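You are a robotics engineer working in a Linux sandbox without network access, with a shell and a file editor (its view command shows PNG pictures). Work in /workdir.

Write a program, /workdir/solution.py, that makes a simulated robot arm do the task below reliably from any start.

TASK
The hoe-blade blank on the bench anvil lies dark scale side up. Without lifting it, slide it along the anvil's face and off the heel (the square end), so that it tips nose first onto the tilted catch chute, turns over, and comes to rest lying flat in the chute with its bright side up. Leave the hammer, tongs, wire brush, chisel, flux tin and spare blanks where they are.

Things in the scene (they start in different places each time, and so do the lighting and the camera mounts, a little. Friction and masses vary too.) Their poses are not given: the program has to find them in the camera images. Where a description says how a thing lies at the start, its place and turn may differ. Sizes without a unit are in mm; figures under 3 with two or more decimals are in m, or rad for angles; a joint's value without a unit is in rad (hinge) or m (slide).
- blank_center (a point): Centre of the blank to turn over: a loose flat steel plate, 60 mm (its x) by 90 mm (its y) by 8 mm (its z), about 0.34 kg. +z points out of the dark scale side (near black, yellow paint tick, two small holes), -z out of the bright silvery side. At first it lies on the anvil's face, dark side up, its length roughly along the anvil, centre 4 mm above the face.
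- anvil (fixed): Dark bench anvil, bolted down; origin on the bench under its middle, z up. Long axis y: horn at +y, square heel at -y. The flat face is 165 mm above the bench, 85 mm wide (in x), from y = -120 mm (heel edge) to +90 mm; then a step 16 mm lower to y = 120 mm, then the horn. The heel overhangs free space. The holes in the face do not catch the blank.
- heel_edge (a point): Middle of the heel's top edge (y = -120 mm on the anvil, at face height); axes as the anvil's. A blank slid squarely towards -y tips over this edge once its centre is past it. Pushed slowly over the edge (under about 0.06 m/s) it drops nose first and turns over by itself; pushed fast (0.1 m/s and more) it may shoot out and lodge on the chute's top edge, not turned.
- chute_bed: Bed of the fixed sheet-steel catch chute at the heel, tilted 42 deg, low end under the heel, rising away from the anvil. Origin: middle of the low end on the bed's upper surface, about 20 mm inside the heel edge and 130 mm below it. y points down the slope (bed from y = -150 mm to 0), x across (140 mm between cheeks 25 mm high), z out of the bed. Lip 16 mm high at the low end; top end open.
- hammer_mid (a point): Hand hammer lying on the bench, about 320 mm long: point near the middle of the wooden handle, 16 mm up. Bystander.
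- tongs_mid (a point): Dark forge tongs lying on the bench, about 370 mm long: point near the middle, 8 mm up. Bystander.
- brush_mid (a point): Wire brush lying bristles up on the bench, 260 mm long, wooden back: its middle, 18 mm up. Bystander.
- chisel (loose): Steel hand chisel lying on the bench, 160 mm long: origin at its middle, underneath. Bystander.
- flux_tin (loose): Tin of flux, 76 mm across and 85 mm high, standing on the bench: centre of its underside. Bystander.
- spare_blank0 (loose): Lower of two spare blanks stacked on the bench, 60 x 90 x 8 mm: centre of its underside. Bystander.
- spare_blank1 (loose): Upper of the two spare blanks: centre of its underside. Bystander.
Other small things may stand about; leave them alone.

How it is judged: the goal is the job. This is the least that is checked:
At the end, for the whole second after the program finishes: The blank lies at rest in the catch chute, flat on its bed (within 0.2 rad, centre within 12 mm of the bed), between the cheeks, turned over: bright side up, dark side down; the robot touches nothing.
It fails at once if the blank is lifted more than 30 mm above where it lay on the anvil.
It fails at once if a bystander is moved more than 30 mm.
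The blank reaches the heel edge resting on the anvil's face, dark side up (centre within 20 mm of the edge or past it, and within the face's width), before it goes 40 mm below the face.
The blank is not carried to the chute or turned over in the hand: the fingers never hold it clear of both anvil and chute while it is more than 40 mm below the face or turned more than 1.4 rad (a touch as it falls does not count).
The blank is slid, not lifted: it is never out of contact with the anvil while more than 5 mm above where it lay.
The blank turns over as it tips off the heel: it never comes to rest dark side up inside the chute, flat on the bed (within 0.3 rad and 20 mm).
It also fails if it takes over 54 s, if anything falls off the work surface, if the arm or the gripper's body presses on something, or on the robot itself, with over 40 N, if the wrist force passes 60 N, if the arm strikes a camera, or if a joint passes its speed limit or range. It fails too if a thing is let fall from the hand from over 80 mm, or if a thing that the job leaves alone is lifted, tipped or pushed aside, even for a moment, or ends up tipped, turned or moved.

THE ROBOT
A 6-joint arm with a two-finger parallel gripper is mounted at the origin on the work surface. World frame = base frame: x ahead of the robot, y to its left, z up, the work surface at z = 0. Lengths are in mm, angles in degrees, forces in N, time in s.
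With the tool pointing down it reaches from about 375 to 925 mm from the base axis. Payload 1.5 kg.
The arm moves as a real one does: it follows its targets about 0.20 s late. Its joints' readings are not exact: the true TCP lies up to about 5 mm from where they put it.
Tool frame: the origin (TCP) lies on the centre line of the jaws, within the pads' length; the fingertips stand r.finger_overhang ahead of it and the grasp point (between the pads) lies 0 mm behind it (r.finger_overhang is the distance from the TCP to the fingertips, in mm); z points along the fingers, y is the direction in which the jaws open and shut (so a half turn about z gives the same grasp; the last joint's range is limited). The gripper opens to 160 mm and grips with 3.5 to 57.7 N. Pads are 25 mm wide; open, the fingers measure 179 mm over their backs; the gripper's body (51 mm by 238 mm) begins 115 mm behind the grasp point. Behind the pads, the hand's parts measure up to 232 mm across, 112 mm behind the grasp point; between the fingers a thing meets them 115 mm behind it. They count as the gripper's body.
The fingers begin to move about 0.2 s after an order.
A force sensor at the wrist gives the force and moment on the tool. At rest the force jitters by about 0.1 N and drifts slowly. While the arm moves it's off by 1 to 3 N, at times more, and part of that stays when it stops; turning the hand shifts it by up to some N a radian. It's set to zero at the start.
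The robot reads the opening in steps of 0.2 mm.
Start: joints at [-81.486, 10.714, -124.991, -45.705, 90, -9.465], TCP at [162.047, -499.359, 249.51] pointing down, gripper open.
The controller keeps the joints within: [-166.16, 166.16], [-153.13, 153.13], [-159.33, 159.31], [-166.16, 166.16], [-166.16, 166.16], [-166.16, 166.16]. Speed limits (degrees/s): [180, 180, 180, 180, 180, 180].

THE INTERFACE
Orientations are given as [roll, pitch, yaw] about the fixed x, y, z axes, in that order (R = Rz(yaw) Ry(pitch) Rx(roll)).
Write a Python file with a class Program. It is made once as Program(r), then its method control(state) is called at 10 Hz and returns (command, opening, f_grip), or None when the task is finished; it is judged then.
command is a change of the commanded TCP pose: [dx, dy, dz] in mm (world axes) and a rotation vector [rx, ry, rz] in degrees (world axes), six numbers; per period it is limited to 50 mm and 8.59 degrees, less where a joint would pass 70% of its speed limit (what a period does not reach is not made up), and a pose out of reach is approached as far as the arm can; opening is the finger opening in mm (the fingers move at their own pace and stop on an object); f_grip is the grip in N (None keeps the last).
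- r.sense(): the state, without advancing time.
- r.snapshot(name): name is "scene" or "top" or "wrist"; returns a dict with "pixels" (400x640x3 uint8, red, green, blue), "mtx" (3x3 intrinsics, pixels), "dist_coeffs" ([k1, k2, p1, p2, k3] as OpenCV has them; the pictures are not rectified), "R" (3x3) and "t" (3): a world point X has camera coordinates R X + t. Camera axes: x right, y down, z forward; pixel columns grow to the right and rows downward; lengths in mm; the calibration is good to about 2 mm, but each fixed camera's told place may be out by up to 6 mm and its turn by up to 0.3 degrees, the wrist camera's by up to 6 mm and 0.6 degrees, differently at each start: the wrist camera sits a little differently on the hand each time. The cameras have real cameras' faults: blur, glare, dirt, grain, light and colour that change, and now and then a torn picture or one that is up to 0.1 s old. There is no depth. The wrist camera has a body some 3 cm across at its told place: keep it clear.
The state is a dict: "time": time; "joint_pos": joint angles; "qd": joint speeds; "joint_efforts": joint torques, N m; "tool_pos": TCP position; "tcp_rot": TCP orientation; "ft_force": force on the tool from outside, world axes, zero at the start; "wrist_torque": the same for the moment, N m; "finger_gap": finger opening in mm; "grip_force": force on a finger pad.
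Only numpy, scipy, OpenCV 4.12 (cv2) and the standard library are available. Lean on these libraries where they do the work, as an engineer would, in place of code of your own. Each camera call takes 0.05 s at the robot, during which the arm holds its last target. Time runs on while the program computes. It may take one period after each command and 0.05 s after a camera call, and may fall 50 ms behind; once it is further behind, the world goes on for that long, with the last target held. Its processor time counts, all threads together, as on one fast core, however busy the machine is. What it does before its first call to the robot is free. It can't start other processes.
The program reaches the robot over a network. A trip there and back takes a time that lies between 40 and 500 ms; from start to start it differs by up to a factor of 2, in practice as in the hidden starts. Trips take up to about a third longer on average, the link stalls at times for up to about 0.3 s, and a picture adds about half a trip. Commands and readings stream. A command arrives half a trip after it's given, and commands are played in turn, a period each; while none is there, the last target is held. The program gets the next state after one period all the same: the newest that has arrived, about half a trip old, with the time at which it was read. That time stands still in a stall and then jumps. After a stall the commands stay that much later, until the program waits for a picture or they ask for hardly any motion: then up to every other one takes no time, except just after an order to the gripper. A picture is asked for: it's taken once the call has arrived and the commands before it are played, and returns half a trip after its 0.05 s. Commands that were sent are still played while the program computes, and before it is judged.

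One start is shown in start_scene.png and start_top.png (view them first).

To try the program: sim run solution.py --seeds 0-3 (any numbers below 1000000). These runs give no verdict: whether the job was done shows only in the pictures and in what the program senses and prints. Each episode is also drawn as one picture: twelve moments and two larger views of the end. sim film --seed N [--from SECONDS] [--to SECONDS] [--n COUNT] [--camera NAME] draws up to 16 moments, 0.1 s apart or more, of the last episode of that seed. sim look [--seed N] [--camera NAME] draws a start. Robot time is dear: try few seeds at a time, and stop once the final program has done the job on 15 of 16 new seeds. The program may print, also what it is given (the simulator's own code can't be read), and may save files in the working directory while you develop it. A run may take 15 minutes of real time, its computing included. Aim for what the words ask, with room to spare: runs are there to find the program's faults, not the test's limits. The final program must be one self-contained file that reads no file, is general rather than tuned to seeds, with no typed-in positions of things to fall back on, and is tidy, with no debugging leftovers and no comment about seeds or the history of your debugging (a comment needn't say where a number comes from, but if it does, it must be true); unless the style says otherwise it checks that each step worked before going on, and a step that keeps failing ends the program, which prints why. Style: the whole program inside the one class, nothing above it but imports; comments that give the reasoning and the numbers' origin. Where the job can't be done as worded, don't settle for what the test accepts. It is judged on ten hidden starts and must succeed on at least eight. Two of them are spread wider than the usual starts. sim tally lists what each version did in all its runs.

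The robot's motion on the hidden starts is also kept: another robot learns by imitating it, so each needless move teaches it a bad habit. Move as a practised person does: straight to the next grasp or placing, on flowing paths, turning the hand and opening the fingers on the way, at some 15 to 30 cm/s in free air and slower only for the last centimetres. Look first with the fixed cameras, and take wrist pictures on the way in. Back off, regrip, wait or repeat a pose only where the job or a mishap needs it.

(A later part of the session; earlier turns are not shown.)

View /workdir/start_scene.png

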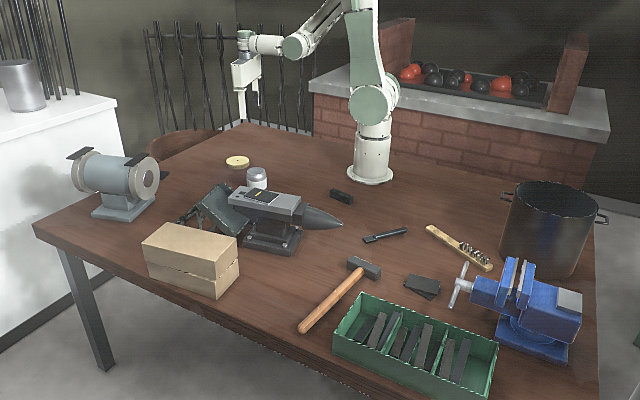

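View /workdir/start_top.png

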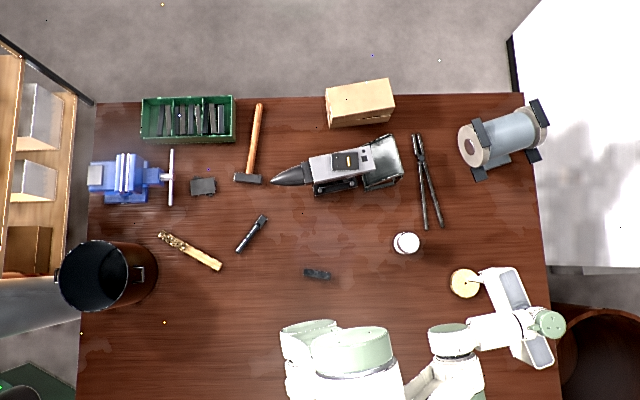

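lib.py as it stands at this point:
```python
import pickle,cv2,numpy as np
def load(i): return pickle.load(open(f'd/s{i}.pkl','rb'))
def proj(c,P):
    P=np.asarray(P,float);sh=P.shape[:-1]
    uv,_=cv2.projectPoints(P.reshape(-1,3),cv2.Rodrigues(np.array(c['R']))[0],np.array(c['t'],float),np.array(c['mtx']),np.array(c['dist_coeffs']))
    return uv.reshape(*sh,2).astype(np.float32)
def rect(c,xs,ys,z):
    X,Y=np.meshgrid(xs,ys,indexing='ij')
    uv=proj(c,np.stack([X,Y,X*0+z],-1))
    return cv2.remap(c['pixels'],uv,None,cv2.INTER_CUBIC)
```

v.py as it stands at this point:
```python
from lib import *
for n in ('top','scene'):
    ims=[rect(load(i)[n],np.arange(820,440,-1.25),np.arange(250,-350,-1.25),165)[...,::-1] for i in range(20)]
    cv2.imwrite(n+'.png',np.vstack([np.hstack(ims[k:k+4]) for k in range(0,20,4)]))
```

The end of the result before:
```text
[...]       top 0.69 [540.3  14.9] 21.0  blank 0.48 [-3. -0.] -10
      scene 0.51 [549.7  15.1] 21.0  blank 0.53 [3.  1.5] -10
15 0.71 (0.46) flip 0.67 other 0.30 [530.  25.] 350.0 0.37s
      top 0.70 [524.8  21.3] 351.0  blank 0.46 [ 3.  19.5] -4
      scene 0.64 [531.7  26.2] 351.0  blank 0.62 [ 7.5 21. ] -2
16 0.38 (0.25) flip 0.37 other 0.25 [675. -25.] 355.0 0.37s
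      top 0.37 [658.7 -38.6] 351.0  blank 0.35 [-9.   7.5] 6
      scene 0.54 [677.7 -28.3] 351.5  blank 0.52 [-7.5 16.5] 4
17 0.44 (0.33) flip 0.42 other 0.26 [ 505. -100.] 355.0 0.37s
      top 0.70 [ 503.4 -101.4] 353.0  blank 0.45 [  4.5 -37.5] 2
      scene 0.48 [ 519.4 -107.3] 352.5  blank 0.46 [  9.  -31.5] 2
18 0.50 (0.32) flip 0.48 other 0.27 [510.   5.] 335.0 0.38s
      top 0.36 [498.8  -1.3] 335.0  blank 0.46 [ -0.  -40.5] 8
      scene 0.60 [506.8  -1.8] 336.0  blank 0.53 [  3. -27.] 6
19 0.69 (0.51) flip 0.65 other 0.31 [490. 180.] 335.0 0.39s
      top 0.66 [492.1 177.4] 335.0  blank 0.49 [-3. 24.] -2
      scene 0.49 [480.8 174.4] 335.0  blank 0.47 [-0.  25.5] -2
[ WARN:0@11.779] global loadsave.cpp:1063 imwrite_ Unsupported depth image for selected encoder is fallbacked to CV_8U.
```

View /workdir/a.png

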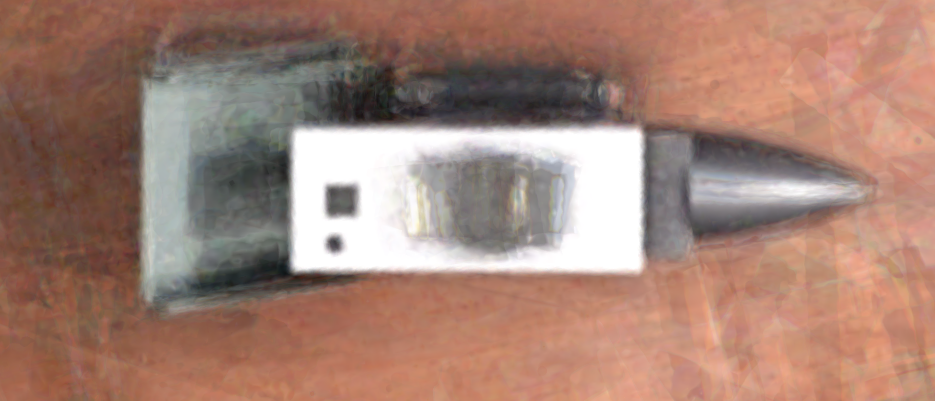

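```bash
cd /workdir; (cat lib.py; sed -e '1d' -e '/^if __name__/,$d' det.py; cat <<'E'
from scipy.spatial.transform import Rotation as Ro
class Program:
    def __init__(s,r):
        s.r=r; s.log=[]; s.pics={}; s.gap=24
        s.d={n:r.snapshot(n) for n in ('top','scene')}
        s.g=s.job()
    def control(s,st):
        s.st=st
        c=next(s.g,None)
        if c is None:
            f='d/e_%d.pkl'%round(s.C[0]); print(f); pickle.dump(dict(log=s.log,pics=s.pics,C=s.C,a=s.a,B=s.B),open(f,'wb')); return None
        s.log.append((dict(st),s.p.copy()))
        return c,s.gap,20
    def snap(s,k):
        s.pics[k]=(s.r.snapshot('wrist'),s.r.sense())
    def move(s,p,R,T,lin=False):
        p0=s.p.copy(); rv=(R*s.R.inv()).as_rotvec(degrees=True); n=max(1,int(T*10)); u0=0
        for i in range(1,n+1):
            u=i/n
            if not lin: u=3*u*u-2*u**3
            q=p0+(p-p0)*u; c=np.r_[q-s.p,rv*(u-u0)]; s.p=q; u0=u
            yield c
        s.R=R
    def wait(s,n):
        for _ in range(n): yield np.zeros(6)
    def job(s):
        b,_,_=detect(s.d); o=[]
        for c in s.d.values():
            v,C,a=fine([c],FACE,1,b[3],b[2],(24,24),np.arange(-6,6.1,.5),165)
            w,B,e=fine([c],BLANK,-1,C,a,(21,75),np.arange(-24,25,2),173,size=60)
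            o.append(np.r_[C,a,rot(-a)@(B-C),e-a])
        o=np.mean(o,0); C,a,B=o[:2],o[2],o[3:]; s.C,s.a,s.B=C,a,B; print(o)
        W=lambda x,y,z:np.r_[C+rot(a)@[x,y],176+z]
        s.p=np.array(s.st['tool_pos']); s.R=Ro.from_euler('xyz',s.st['tcp_rot'],degrees=True)
        R=Ro.from_euler('xyz',[np.pi,0,a-np.pi/2])
        yield from s.move(W(0,-20,130),R,3.5); s.snap('v0'); yield from s.wait(6); s.snap('v1')
        yield from s.move(W(B[0],B[1]+45+12.5+12,35),R,1.2); yield from s.wait(6); s.snap('h')
        yield from s.move(W(B[0],B[1]+45+12.5+12,8),R,.6)
        yield from s.wait(6); f0=s.st['ft_force'][2]
        while s.st['ft_force'][2]-f0<3 and s.p[2]>150: yield from s.move(s.p-[0,0,.6],R,.1)
        z=s.st['tool_pos'][2]; print('touch',z)
        yield from s.wait(8); s.snap('t')
        while s.st['ft_force'][2]-f0>1.5: yield from s.move(s.p+[0,0,.5],R,.1)
        yield from s.wait(6); s.snap('u')
        q=W(0,-105+45+12.5-14,0); q[2]=s.p[2]
        yield from s.move(q,R,np.linalg.norm(q-s.p)/35,True)
        yield from s.wait(8); s.snap('e')
        yield from s.move(W(0,-110,70),R,1); yield from s.wait(4); s.snap('f')
        s.pics['top']=(s.r.snapshot('top'),None); s.pics['scene']=(s.r.snapshot('scene'),None)
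E
) > ex.py; sim run ex.py --seeds 0-2
```

```text
seed 0: ran (26.52 s, 0.74 s of it while the program computed)
  peaks (forces smoothed over 0.04 s; joint_speed as a share of its limit): {'wrist_N': 27.66, 'joint_speed': 0.27}
  printed:
    [ 6.49524519e+02 -1.12323557e+02  5.79885644e+00  3.00000000e+00
      4.05000000e+01 -2.26892803e-01]
    touch 173.23685452428802
    d/e_650.pkl
seed 1: ran (23.69 s, 0.72 s of it while the program computed)
  peaks (forces smoothed over 0.04 s; joint_speed as a share of its limit): {'wrist_N': 29.15, 'joint_speed': 0.2}
  printed:
    [ 6.19395349e+02  1.62220513e+01  4.53785606e-01 -7.50000000e-01
     -1.87500000e+01 -1.74532925e-02]
    touch 173.70487827695098
    d/e_619.pkl
seed 2: ran (24.5 s, 0.72 s of it while the program computed)
  peaks (forces smoothed over 0.04 s; joint_speed as a share of its limit): {'wrist_N': 42.03, 'joint_speed': 0.27}
  printed:
    [ 4.81964113e+02 -2.94118761e+01  5.88175958e+00 -1.50000000e+00
      2.17500000e+01 -1.39626340e-01]
    touch 173.7819001222002
    d/e_482.pkl
seed 0 drawn, picture: /workdir/pics/film_23_0.png
seed 1 drawn, picture: /workdir/pics/film_23_1.png
seed 2 drawn, picture: /workdir/pics/film_23_2.png
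3 run
```

```bash
cd /workdir; cat > v.py <<'E'
from lib import *
rows=[]
for f in (650,619,482):
    d=pickle.load(open(f'd/e_{f}.pkl','rb'))
    rows.append(np.vstack([d['pics'][k][0]['pixels'][...,::-1] for k in ('v1','h','u','e','f')]))
cv2.imwrite('a.png',np.hstack(rows))
np.set_printoptions(precision=1,suppress=True,linewidth=200)
for st,p in d['log'][30:]: print('%.2f'%st['time'],p,st['tool_pos']-p,st['tool_pos'][2].round(2),st['tcp_rot'],st['ft_force'],st['finger_gap'])
E
python3 v.py
```

View /workdir/a.png

View /workdir/pics/film_23_0.png

```text
4.19 [462.8 -63.9 303.7] [-35.5 -56.7   0.9] 304.54 [ 179.9   -0.9 -106.7] [-0.8 -0.1  0.2] 24.0
4.29 [467.6 -57.1 304.7] [-31.  -50.1   1.7] 306.4 [ 179.9   -0.9 -108. ] [-0.4 -0.1 -0.6] 24.0
4.39 [471.2 -52.  305.4] [-26.1 -42.9   2.7] 308.09 [ 179.9   -1.  -109.1] [-1.3 -0.8 -0.3] 24.0
4.49 [473.4 -48.9 305.8] [-20.8 -35.2   3.7] 309.59 [ 179.9   -1.  -110.1] [-1.2  0.1  0.2] 24.0
4.59 [474.1 -47.8 306. ] [-15.1 -26.9   4.9] 310.89 [ 179.9   -1.  -110.9] [-0.7 -0.6 -0.3] 24.0
4.69 [474.1 -47.8 306. ] [ -9.8 -19.1   5.9] 311.93 [ 179.9   -1.  -111.6] [-0.5 -0.8  0.5] 24.0
5.08 [474.1 -47.8 306. ] [ 0.1 -6.9  7.4] 313.36 [ 179.8   -1.1 -112.9] [-0.8 -0.5 -0.3] 24.0
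5.17 [474.1 -47.8 306. ] [ 0.4 -6.6  7.4] 313.41 [ 179.8   -1.1 -113. ] [-0.9 -0.6 -0.4] 24.0
5.28 [474.1 -47.8 306. ] [ 0.7 -6.5  7.5] 313.49 [ 179.8   -1.1 -113. ] [-1.  -1.  -0.1] 24.0
5.38 [474.1 -47.8 306. ] [ 0.8 -6.4  7.5] 313.52 [ 179.8   -1.1 -113. ] [-0.9 -0.5 -0.2] 24.0
5.47 [474.1 -47.8 306. ] [ 0.8 -6.3  7.5] 313.53 [ 179.8   -1.1 -113. ] [-0.8 -0.8 -0.1] 24.0
5.58 [475.  -45.8 304.1] [ 0.  -8.3  9.4] 313.54 [ 179.8   -1.1 -113. ] [-1.1 -0.8 -0.2] 24.0
5.96 [477.3 -40.2 299. ] [ -2.2 -13.8  14.6] 313.56 [ 179.8   -1.1 -113. ] [-1.  -0.8 -0. ] 24.0
6.06 [480.7 -31.7 291.2] [ -5.6 -22.3  22.4] 313.56 [ 179.8   -1.1 -113. ] [-1.  -1.1  0.1] 24.0
6.16 [485.1 -21.1 281.4] [ -9.9 -32.5  32. ] 313.32 [ 179.8   -1.1 -113. ] [-1.1 -0.8  0.1] 24.0
6.26 [490.   -9.1 270.3] [-13.2 -42.9  42.2] 312.44 [ 179.9   -1.1 -113. ] [-0.5 -1.8  0.6] 24.0
6.36 [495.2   3.7 258.5] [-16.6 -51.5  50. ] 308.48 [ 179.9   -1.1 -113. ] [-1.5 -0.9 -0.1] 24.0
6.46 [500.4  16.4 246.7] [-19.3 -57.3  54.8] 301.57 [ 179.9   -1.1 -113. ] [-1.2 -0.9  0.3] 24.0
6.56 [505.3  28.5 235.6] [-20.5 -60.1  57.1] 292.77 [ 179.8   -1.1 -113. ] [-0.3 -1.3 -0.4] 24.0
6.66 [509.7  39.1 225.8] [-20.4 -59.7  56.6] 282.48 [ 179.8   -1.1 -113. ] [-1.4 -1.7 -0.5] 24.0
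6.76 [513.1  47.5 218. ] [-18.9 -56.2  53.3] 271.29 [ 179.8   -1.1 -113. ] [-0.1 -0.9 -0.3] 24.0
6.86 [515.4  53.1 212.9] [-16.2 -49.4  46.8] 259.69 [ 179.7   -1.1 -113. ] [-0.5 -0.6  0.2] 24.0
6.96 [516.2  55.2 211. ] [-12.2 -39.3  37.4] 248.36 [ 179.7   -1.1 -112.9] [-0.6 -0.4 -0.1] 24.0
7.06 [516.2  55.2 211. ] [ -7.9 -28.3  27. ] 238.02 [ 179.7   -1.2 -112.9] [-0.6 -0.5 -0.5] 24.0
7.16 [516.2  55.2 211. ] [ -4.4 -19.   18.3] 229.33 [ 179.6   -1.2 -112.9] [-0.6 -0.6 -0.3] 24.0
7.26 [516.2  55.2 211. ] [ -1.8 -12.4  12.4] 223.44 [ 179.7   -1.2 -112.9] [-0.8 -0.6 -0.5] 24.0
7.36 [516.2  55.2 211. ] [-0.3 -8.8  9.4] 220.44 [ 179.7   -1.1 -112.9] [-0.9 -0.1 -0.5] 24.0
7.46 [516.2  55.2 211. ] [ 0.6 -7.4  8.6] 219.62 [ 179.8   -1.1 -113. ] [-0.7 -0.4 -0.2] 24.0
7.56 [516.2  55.2 211. ] [ 1.  -6.9  8.4] 219.45 [ 179.9   -1.1 -113. ] [-1.  -0.9 -0.1] 24.0
7.66 [516.2  55.2 209. ] [ 1.1 -6.6 10.3] 219.29 [ 179.9   -1.1 -113. ] [-0.8 -0.7 -0.1] 24.0
8.04 [516.2  55.2 204. ] [ 1.  -6.2 14.7] 218.68 [ 179.8   -1.1 -113. ] [-0.8 -0.7 -0.2] 24.0
8.14 [516.2  55.2 197.5] [ 1.  -6.2 21.1] 218.61 [ 179.8   -1.1 -113. ] [-0.9 -0.7 -0.1] 24.0
8.24 [516.2  55.2 191. ] [ 1.2 -6.2 27.5] 218.48 [ 179.9   -1.1 -113. ] [-1.  -0.7 -0.1] 24.0
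8.34 [516.2  55.2 186. ] [ 1.4 -6.2 30.9] 216.93 [ 179.9   -1.1 -113. ] [-1.  -0.7  0.3] 24.0
8.44 [516.2  55.2 184. ] [ 1.3 -6.2 28.8] 212.84 [ 179.9   -1.1 -113. ] [-0.3 -1.3  0. ] 24.0
8.54 [516.2  55.2 184. ] [ 1.  -6.1 23. ] 206.96 [ 179.8   -1.1 -113. ] [-0.6 -0.6 -0.2] 24.0
8.64 [516.2  55.2 184. ] [ 0.7 -6.1 16.7] 200.73 [ 179.7   -1.1 -113. ] [-0.5 -1.4 -0.4] 24.0
8.74 [516.2  55.2 184. ] [ 0.5 -6.1 11.7] 195.67 [ 179.7   -1.1 -113. ] [-0.5 -0.8 -1. ] 24.0
8.84 [516.2  55.2 184. ] [ 0.6 -6.1  8.9] 192.92 [ 179.7   -1.1 -113. ] [-0.9 -0.9 -0.1] 24.0
8.94 [516.2  55.2 184. ] [ 1.  -6.1  8.3] 192.26 [ 179.8   -1.1 -113. ] [-0.7 -0.7 -0.3] 24.0
9.04 [516.2  55.2 184. ] [ 1.2 -6.1  8.2] 192.2 [ 179.9   -1.1 -113. ] [-0.5 -0.9 -0.2] 24.0
9.14 [516.2  55.2 183.4] [ 1.2 -6.1  8.7] 192.07 [ 179.9   -1.1 -113. ] [-0.6 -0.8 -0.3] 24.0
9.24 [516.2  55.2 182.8] [ 1.1 -6.1  9.1] 191.91 [ 179.9   -1.1 -113. ] [-0.7 -0.8 -0.4] 24.0
9.34 [516.2  55.2 182.2] [ 1.  -6.1  9.6] 191.77 [ 179.8   -1.1 -113. ] [-0.8 -0.7 -0.2] 24.0
9.44 [516.2  55.2 181.6] [ 1.1 -6.1 10.1] 191.66 [ 179.8   -1.1 -113. ] [-0.7 -0.9 -0.1] 24.0
9.54 [516.2  55.2 181. ] [ 1.  -6.1 10.3] 191.26 [ 179.8   -1.1 -113. ] [-0.9 -1.1 -0.4] 24.0
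9.64 [516.2  55.2 180.4] [ 1.  -6.1 10.2] 190.62 [ 179.8   -1.1 -113. ] [-0.6 -0.9  0.2] 24.0
9.74 [516.2  55.2 179.8] [ 0.9 -6.1 10.2] 190.03 [ 179.8   -1.1 -113. ] [-0.6 -0.9 -0.2] 24.0
9.84 [516.2  55.2 179.2] [ 0.9 -6.1 10.2] 189.43 [ 179.8   -1.1 -113. ] [-0.9 -1.  -0.1] 24.0
9.94 [516.2  55.2 178.6] [ 0.9 -6.1 10.3] 188.86 [ 179.8   -1.1 -113. ] [-0.9 -1.1 -0.2] 24.0
10.04 [516.2  55.2 178. ] [ 0.9 -6.1 10.3] 188.25 [ 179.8   -1.1 -113. ] [-1.1 -0.5  0. ] 24.0
10.14 [516.2  55.2 177.4] [ 1.  -6.1 10.3] 187.68 [ 179.8   -1.1 -113. ] [-0.8 -0.7 -0.4] 24.0
10.24 [516.2  55.2 176.8] [ 1.  -6.1 10.3] 187.08 [ 179.8   -1.1 -113. ] [-0.8 -1.  -0.1] 24.0
10.34 [516.2  55.2 176.2] [ 1.  -6.1 10.3] 186.47 [ 179.8   -1.1 -113. ] [-1.  -0.9 -0. ] 24.0
10.44 [516.2  55.2 175.6] [ 0.9 -6.1 10.3] 185.86 [ 179.8   -1.1 -113. ] [-0.6 -0.8 -0.2] 24.0
10.54 [516.2  55.2 175. ] [ 1.  -6.1 10.3] 185.28 [ 179.8   -1.1 -113. ] [-0.9 -0.9 -0.4] 24.0
10.64 [516.2  55.2 174.4] [ 0.9 -6.1 10.3] 184.68 [ 179.8   -1.1 -113. ] [-0.8 -0.8 -0.2] 24.0
10.74 [516.2  55.2 173.8] [ 0.9 -6.1 10.3] 184.05 [ 179.8   -1.1 -113. ] [-0.9 -0.5 -0.3] 24.0
10.84 [516.2  55.2 173.2] [ 1.  -6.1 10.3] 183.48 [ 179.8   -1.1 -113. ] [-0.9 -1.  -0.2] 24.0
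10.94 [516.2  55.2 172.6] [ 1.  -6.1 10.3] 182.87 [ 179.8   -1.1 -113. ] [-0.9 -0.9 -0.2] 24.0
11.04 [516.2  55.2 172. ] [ 1.  -6.2 10.3] 182.29 [ 179.8   -1.1 -113. ] [-0.7 -0.7 -0.1] 24.0
11.14 [516.2  55.2 171.4] [ 0.9 -6.1 10.3] 181.67 [ 179.8   -1.1 -113. ] [-0.7 -0.9 -0.3] 24.0
11.24 [516.2  55.2 170.8] [ 0.9 -6.2 10.3] 181.07 [ 179.8   -1.1 -113. ] [-0.9 -0.9  0.1] 24.0
11.34 [516.2  55.2 170.2] [ 0.9 -6.1 10.3] 180.45 [ 179.8   -1.1 -113. ] [-1.  -0.8 -0.3] 24.0
11.44 [516.2  55.2 169.6] [ 1.  -6.2 10.3] 179.88 [ 179.8   -1.1 -113. ] [-1.  -1.1 -0.2] 24.0
11.54 [516.2  55.2 169. ] [ 0.9 -6.1 10.3] 179.28 [ 179.8   -1.1 -113. ] [-0.8 -0.9  0. ] 24.0
11.64 [516.2  55.2 168.4] [ 0.9 -6.1 10.3] 178.67 [ 179.8   -1.1 -113. ] [-1.  -0.4 -0.3] 24.0
11.74 [516.2  55.2 167.8] [ 1.  -6.1 10.3] 178.07 [ 179.8   -1.1 -113. ] [-1.  -0.8 -0. ] 24.0
11.84 [516.2  55.2 167.2] [ 1.  -6.1 10.3] 177.49 [ 179.8   -1.1 -113. ] [-0.7 -0.8 -0.2] 24.0
11.94 [516.2  55.2 166.6] [ 0.9 -6.1 10.3] 176.85 [ 179.8   -1.1 -113. ] [-0.7 -1.   0. ] 24.0
12.04 [516.2  55.2 166. ] [ 1.  -6.1 10.3] 176.28 [ 179.8   -1.1 -113. ] [-0.8 -1.1 -0.2] 24.0
12.14 [516.2  55.2 165.4] [ 1.  -6.2 10.3] 175.67 [ 179.8   -1.1 -113. ] [-0.8 -0.7 -0.4] 24.0
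12.24 [516.2  55.2 164.8] [ 0.9 -6.1 10.3] 175.08 [ 179.8   -1.1 -113. ] [-0.6 -0.9 -0.3] 24.0
12.34 [516.2  55.2 164.2] [ 1.  -6.1 10.3] 174.48 [ 179.8   -1.1 -113. ] [-0.7 -0.9 -0.3] 24.0
12.44 [516.2  55.2 163.6] [ 0.9 -6.2 10.3] 173.87 [ 179.8   -1.1 -113. ] [-0.7 -0.9 -0. ] 24.0
12.54 [516.2  55.2 163.6] [ 1.1 -6.1 10.2] 173.78 [ 179.9   -1.1 -113. ] [-6.7 -0.7  8.8] 24.0
12.64 [516.2  55.2 163.6] [ 1.3 -6.1 10.1] 173.75 [ 180.    -1.1 -113. ] [-12.8  -0.8  17.8] 24.0
12.74 [516.2  55.2 163.6] [ 1.3 -6.2 10.1] 173.68 [-180.    -1.1 -113. ] [-17.9  -0.4  25.3] 24.200000000000003
12.84 [516.2  55.2 163.6] [ 1.4 -6.2 10.1] 173.65 [-179.9   -1.1 -112.9] [-21.9  -0.2  31.6] 24.200000000000003
12.94 [516.2  55.2 163.6] [ 1.4 -6.2 10.1] 173.67 [-179.9   -1.1 -112.9] [-23.8  -0.4  33.9] 24.200000000000003
13.04 [516.2  55.2 163.6] [ 1.4 -6.1 10. ] 173.64 [-179.9   -1.1 -112.9] [-24.1  -0.3  34.2] 24.200000000000003
13.14 [516.2  55.2 163.6] [ 1.4 -6.1 10. ] 173.64 [-179.9   -1.1 -112.9] [-24.4  -0.3  34.6] 24.200000000000003
13.24 [516.2  55.2 163.6] [ 1.4 -6.1 10. ] 173.63 [-179.9   -1.1 -112.9] [-24.8  -0.3  34.6] 24.200000000000003
13.34 [516.2  55.2 164.1] [ 1.4 -6.1  9.5] 173.62 [-179.9   -1.1 -112.9] [-24.5  -0.4  35. ] 24.200000000000003
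13.72 [516.2  55.2 164.6] [ 1.4 -6.1  9. ] 173.64 [-179.9   -1.1 -112.9] [-24.6  -0.3  34.7] 24.200000000000003
13.82 [516.2  55.2 165.1] [ 1.4 -6.2  8.5] 173.64 [-179.9   -1.1 -112.9] [-24.6  -0.5  34.8] 24.200000000000003
13.93 [516.2  55.2 165.6] [ 1.4 -6.2  8. ] 173.64 [-179.9   -1.1 -112.9] [-24.3  -0.   34.7] 24.200000000000003
14.03 [516.2  55.2 166.1] [ 1.4 -6.2  7.5] 173.64 [-179.9   -1.1 -112.9] [-24.5  -0.1  34.6] 24.200000000000003
14.12 [516.2  55.2 166.6] [ 1.4 -6.2  7.1] 173.66 [-179.9   -1.1 -112.9] [-19.9  -0.6  28.6] 24.200000000000003
14.22 [516.2  55.2 167.1] [ 1.3 -6.2  6.6] 173.7 [-179.9   -1.1 -113. ] [-13.9  -0.7  21.9] 24.200000000000003
14.32 [516.2  55.2 167.6] [ 1.3 -6.2  6.2] 173.75 [-180.    -1.1 -113. ] [-9.5 -0.4 15.1] 24.200000000000003
14.43 [516.2  55.2 168.1] [ 1.2 -6.1  5.7] 173.78 [ 180.    -1.1 -113. ] [-4.8 -0.7  8.5] 24.0
14.53 [516.2  55.2 168.6] [ 1.2 -6.1  5.3] 173.86 [ 179.9   -1.1 -113. ] [-1.1 -0.5  2.6] 24.0
14.62 [516.2  55.2 168.6] [ 0.8 -6.2  5.3] 173.87 [ 179.8   -1.1 -113. ] [-0.3 -0.7  0.9] 24.0
14.72 [516.2  55.2 168.6] [ 0.2 -6.2  5.3] 173.94 [ 179.7   -1.2 -113. ] [-0.8 -0.9 -0.2] 24.0
14.82 [516.2  55.2 168.6] [ 0.3 -6.1  6.1] 174.72 [ 179.7   -1.1 -113. ] [-1.  -0.9 -0.3] 24.0
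14.93 [516.2  55.2 168.6] [ 0.7 -6.2  7. ] 175.57 [ 179.8   -1.1 -113. ] [-1.1 -0.7 -0.3] 24.0
15.03 [516.2  55.2 168.6] [ 0.8 -6.2  7.3] 175.92 [ 179.8   -1.1 -113. ] [-1.  -0.6 -0.4] 24.0
15.12 [516.2  55.2 168.6] [ 0.8 -6.2  7.4] 176.0 [ 179.8   -1.1 -113. ] [-0.9 -0.6 -0.2] 24.0
15.22 [514.9  51.9 168.6] [ 2.2 -2.9  7.5] 176.05 [ 179.8   -1.1 -113. ] [-0.9 -0.7 -0.3] 24.0
15.61 [513.5  48.6 168.6] [3.6 0.4 7.5] 176.15 [ 179.8   -1.1 -113. ] [-1.  -0.5 -0. ] 24.0
15.71 [512.2  45.3 168.6] [5.  3.7 7.5] 176.14 [ 179.8   -1.1 -113. ] [-0.8 -0.7 -0.3] 24.0
15.81 [510.8  42.  168.6] [6.4 6.9 7.7] 176.31 [ 179.8   -1.1 -112.9] [-0.8 -0.  -0.5] 24.0
15.91 [509.5  38.8 168.6] [7.1 8.3 7.9] 176.49 [ 179.8   -1.1 -112.9] [-0.6 -0.1  0. ] 24.0
16.01 [508.1  35.5 168.6] [6.9 8.5 7.6] 176.24 [ 179.8   -1.1 -113. ] [-0.9 -1.  -0. ] 24.0
16.11 [506.7  32.2 168.6] [6.9 8.5 7.6] 176.22 [ 179.8   -1.1 -113. ] [-1.4 -0.7 -0.1] 24.0
16.21 [505.4  28.9 168.6] [7.  8.4 7.6] 176.24 [ 179.8   -1.1 -113. ] [-0.5 -0.8 -0.4] 24.0
16.31 [504.   25.6 168.6] [7.2 9.4 7.7] 176.32 [ 179.8   -0.9 -113. ] [ 0.2  1.9 -0.5] 24.0
16.41 [502.7  22.3 168.6] [7.1 9.4 7.7] 176.28 [ 179.8   -0.9 -113. ] [-0.   1.5 -0.3] 24.0
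16.51 [501.3  19.1 168.6] [7.1 9.1 7.7] 176.25 [ 179.8   -1.  -113. ] [-0.1  1.4 -0. ] 24.0
16.61 [500.   15.8 168.6] [7.1 8.8 7.7] 176.27 [ 179.8   -1.  -113. ] [-0.5  2.  -0.3] 24.0
16.71 [498.6  12.5 168.6] [7.1 8.7 7.7] 176.26 [ 179.8   -1.  -113. ] [-0.5  1.6 -0.2] 24.0
16.81 [497.3   9.2 168.6] [7.  8.6 7.6] 176.23 [ 179.8   -1.1 -113. ] [-0.2  1.5 -0. ] 24.0
16.91 [495.9   5.9 168.6] [7.1 8.5 7.7] 176.27 [ 179.8   -1.1 -113. ] [-0.1  1.5  0.9] 24.0
17.01 [494.5   2.6 168.6] [7.  8.5 7.7] 176.25 [ 179.8   -1.1 -113. ] [-0.1  2.   0. ] 24.0
17.11 [493.2  -0.7 168.6] [7.  8.5 7.7] 176.25 [ 179.8   -1.1 -113. ] [-0.4  2.3  0.2] 24.0
17.21 [491.8  -3.9 168.6] [7.  8.5 7.6] 176.24 [ 179.8   -1.1 -113. ] [-0.7  2.3  0.2] 24.0
17.31 [490.5  -7.2 168.6] [7.1 8.6 7.7] 176.27 [ 179.8   -1.1 -113. ] [-0.3  2.3  0.6] 24.0
17.41 [489.1 -10.5 168.6] [7.1 8.6 7.7] 176.28 [ 179.8   -1.1 -113. ] [-0.5  2.6  0.4] 24.0
17.51 [487.8 -13.8 168.6] [7.1 8.5 7.7] 176.26 [ 179.8   -1.1 -113. ] [ 0.2  1.5 -0.1] 24.0
17.61 [486.4 -17.1 168.6] [7.2 8.5 7.7] 176.25 [ 179.8   -1.1 -113. ] [0.3 1.7 0.5] 24.0
17.71 [485.1 -20.4 168.6] [7.2 8.5 7.7] 176.28 [ 179.8   -1.1 -113. ] [0.3 1.1 0. ] 24.0
17.81 [483.7 -23.6 168.6] [7.2 8.6 7.7] 176.28 [ 179.8   -1.1 -113. ] [0.2 2.  0.4] 24.0
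17.91 [482.3 -26.9 168.6] [7.1 8.6 7.6] 176.25 [ 179.8   -1.1 -113. ] [-0.   1.6  0.7] 24.0
18.01 [481.  -30.2 168.6] [7.2 8.7 7.6] 176.25 [ 179.8   -1.1 -113. ] [0.1 1.8 0.7] 24.0
18.11 [479.6 -33.5 168.6] [7.2 8.7 7.7] 176.25 [ 179.8   -1.1 -113. ] [0.2 2.2 0.6] 24.0
18.21 [478.3 -36.8 168.6] [7.2 8.7 7.7] 176.27 [ 179.8   -1.1 -113. ] [0.5 2.  0.8] 24.0
18.31 [476.9 -40.1 168.6] [7.2 8.7 7.7] 176.29 [ 179.8   -1.1 -113. ] [0.5 2.4 1.1] 24.0
18.41 [475.6 -43.3 168.6] [7.2 8.7 7.7] 176.29 [ 179.8   -1.1 -113. ] [0.5 2.4 1.1] 24.0
18.51 [474.2 -46.6 168.6] [7.2 8.7 7.7] 176.26 [ 179.8   -1.1 -113. ] [0.6 2.6 0.4] 24.0
18.61 [472.8 -49.9 168.6] [7.2 8.7 7.7] 176.27 [ 179.8   -1.1 -113. ] [0.1 2.2 1. ] 24.0
18.71 [471.5 -53.2 168.6] [7.2 8.7 7.7] 176.27 [ 179.8   -1.1 -113. ] [0.4 2.6 1.4] 24.0
18.81 [470.1 -56.5 168.6] [7.2 8.7 7.7] 176.26 [ 179.8   -1.1 -113. ] [0.6 2.4 1.5] 24.0
18.91 [468.8 -59.8 168.6] [7.2 8.7 7.7] 176.27 [ 179.8   -1.1 -113. ] [0.6 2.5 1.1] 24.0
19.01 [467.4 -63.  168.6] [7.2 8.7 7.7] 176.28 [ 179.8   -1.1 -113. ] [0.3 2.6 1.1] 24.0
19.11 [466.1 -66.3 168.6] [7.2 8.7 7.7] 176.26 [ 179.8   -1.1 -113. ] [0.8 2.6 1.8] 24.0
19.21 [464.7 -69.6 168.6] [7.2 8.7 7.7] 176.29 [ 179.8   -1.1 -113. ] [0.4 2.9 2. ] 24.0
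19.31 [463.4 -72.9 168.6] [7.2 8.7 7.7] 176.25 [ 179.8   -1.1 -113. ] [0.6 2.7 1.9] 24.0
19.41 [462.  -76.2 168.6] [7.2 8.7 7.7] 176.26 [ 179.8   -1.1 -113. ] [0.4 2.7 1.5] 24.0
19.51 [460.6 -79.5 168.6] [7.2 8.7 7.6] 176.25 [ 179.8   -1.1 -113. ] [0.6 2.8 1.9] 24.0
19.61 [459.3 -82.7 168.6] [7.2 8.7 7.6] 176.24 [ 179.8   -1.1 -113. ] [0.4 2.6 2.1] 24.0
19.71 [457.9 -86.  168.6] [7.2 8.7 7.6] 176.24 [ 179.8   -1.1 -113. ] [0.6 2.5 2.4] 24.0
19.81 [457.9 -86.  168.6] [5.8 5.4 7.7] 176.25 [ 179.8   -1.1 -113. ] [0.6 3.2 2.2] 24.0
19.91 [457.9 -86.  168.6] [4.5 2.1 7.6] 176.25 [ 179.8   -1.1 -113. ] [0.5 3.  2. ] 24.0
20.01 [457.9 -86.  168.6] [ 3.1 -1.1  7.6] 176.23 [ 179.8   -1.1 -113. ] [0.5 2.8 2.4] 24.0
20.11 [457.9 -86.  168.6] [ 1.9 -4.1  7.6] 176.23 [ 179.8   -1.1 -113. ] [0.4 2.7 2.5] 24.0
20.21 [457.9 -86.  168.6] [ 1.4 -5.3  7.6] 176.23 [ 179.8   -1.1 -113. ] [0.4 3.2 2.7] 24.0
20.31 [457.9 -86.  168.6] [ 1.2 -5.7  7.6] 176.23 [ 179.8   -1.1 -113. ] [0.7 3.2 3. ] 24.0
20.41 [457.9 -86.  168.6] [ 1.1 -5.9  7.6] 176.23 [ 179.8   -1.1 -113. ] [0.8 3.3 2.8] 24.0
20.51 [457.9 -86.  168.6] [ 1.1 -5.9  7.7] 176.26 [ 179.8   -1.1 -113. ] [0.6 3.5 2.8] 24.0
20.61 [457.4 -87.3 170.8] [ 1.6 -4.7  5.5] 176.24 [ 179.8   -1.1 -113. ] [0.9 3.5 3.1] 24.0
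20.98 [456.  -90.7 176.6] [ 3.1 -1.3 -0.4] 176.23 [ 179.8   -1.1 -113. ] [1.  3.7 3.1] 24.0
21.08 [453.8 -95.7 185.3] [ 5.2  3.7 -9.1] 176.23 [ 179.8   -1.1 -113. ] [1.  4.1 3.1] 24.0
21.18 [ 451.3 -101.7  195.8] [  7.1   8.7 -19.4] 176.4 [ 179.8   -1.2 -113. ] [0.3 1.8 1.4] 24.0
21.28 [ 448.5 -108.3  207.3] [  8.8  14.2 -29.4] 177.91 [ 179.7   -1.3 -113. ] [1.1 1.8 0.8] 24.0
21.38 [ 445.7 -115.   218.8] [ 10.1  18.3 -36.4] 182.33 [ 179.6   -1.3 -113. ] [0.3 1.8 1.1] 24.0
21.48 [ 443.1 -121.   229.3] [ 10.6  19.5 -39.9] 189.42 [ 179.6   -1.4 -113. ] [-1.1 -1.1 -0.4] 24.0
21.58 [ 441. -126.  238.] [ 10.3  19.5 -39.7] 198.21 [ 179.6   -1.4 -113. ] [-1.4 -0.9 -0.6] 24.0
21.68 [ 439.5 -129.4  243.8] [  9.4  16.8 -35.1] 208.78 [ 179.6   -1.4 -113.1] [-1.6 -0.7  0.3] 24.0
21.78 [ 439.  -130.7  246. ] [  7.4  11.7 -26.1] 219.91 [ 179.7   -1.4 -113.1] [-0.9 -1.1 -0.3] 24.0
21.88 [ 439.  -130.7  246. ] [  4.9   5.6 -15.4] 230.64 [ 179.7   -1.4 -113.1] [-0.6 -1.9  0.7] 24.0
21.98 [ 439.  -130.7  246. ] [ 2.7  0.4 -6. ] 239.96 [ 179.8   -1.4 -113.1] [-0.6 -1.3  0. ] 24.0
22.08 [ 439.  -130.7  246. ] [ 1.1 -3.6  1. ] 247.05 [ 179.8   -1.4 -113.1] [-0.7 -1.1  0.4] 24.0
22.18 [ 439.  -130.7  246. ] [ 0.7 -5.4  5. ] 250.99 [ 179.9   -1.3 -113.1] [-1.1 -0.6  0.5] 24.0
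```

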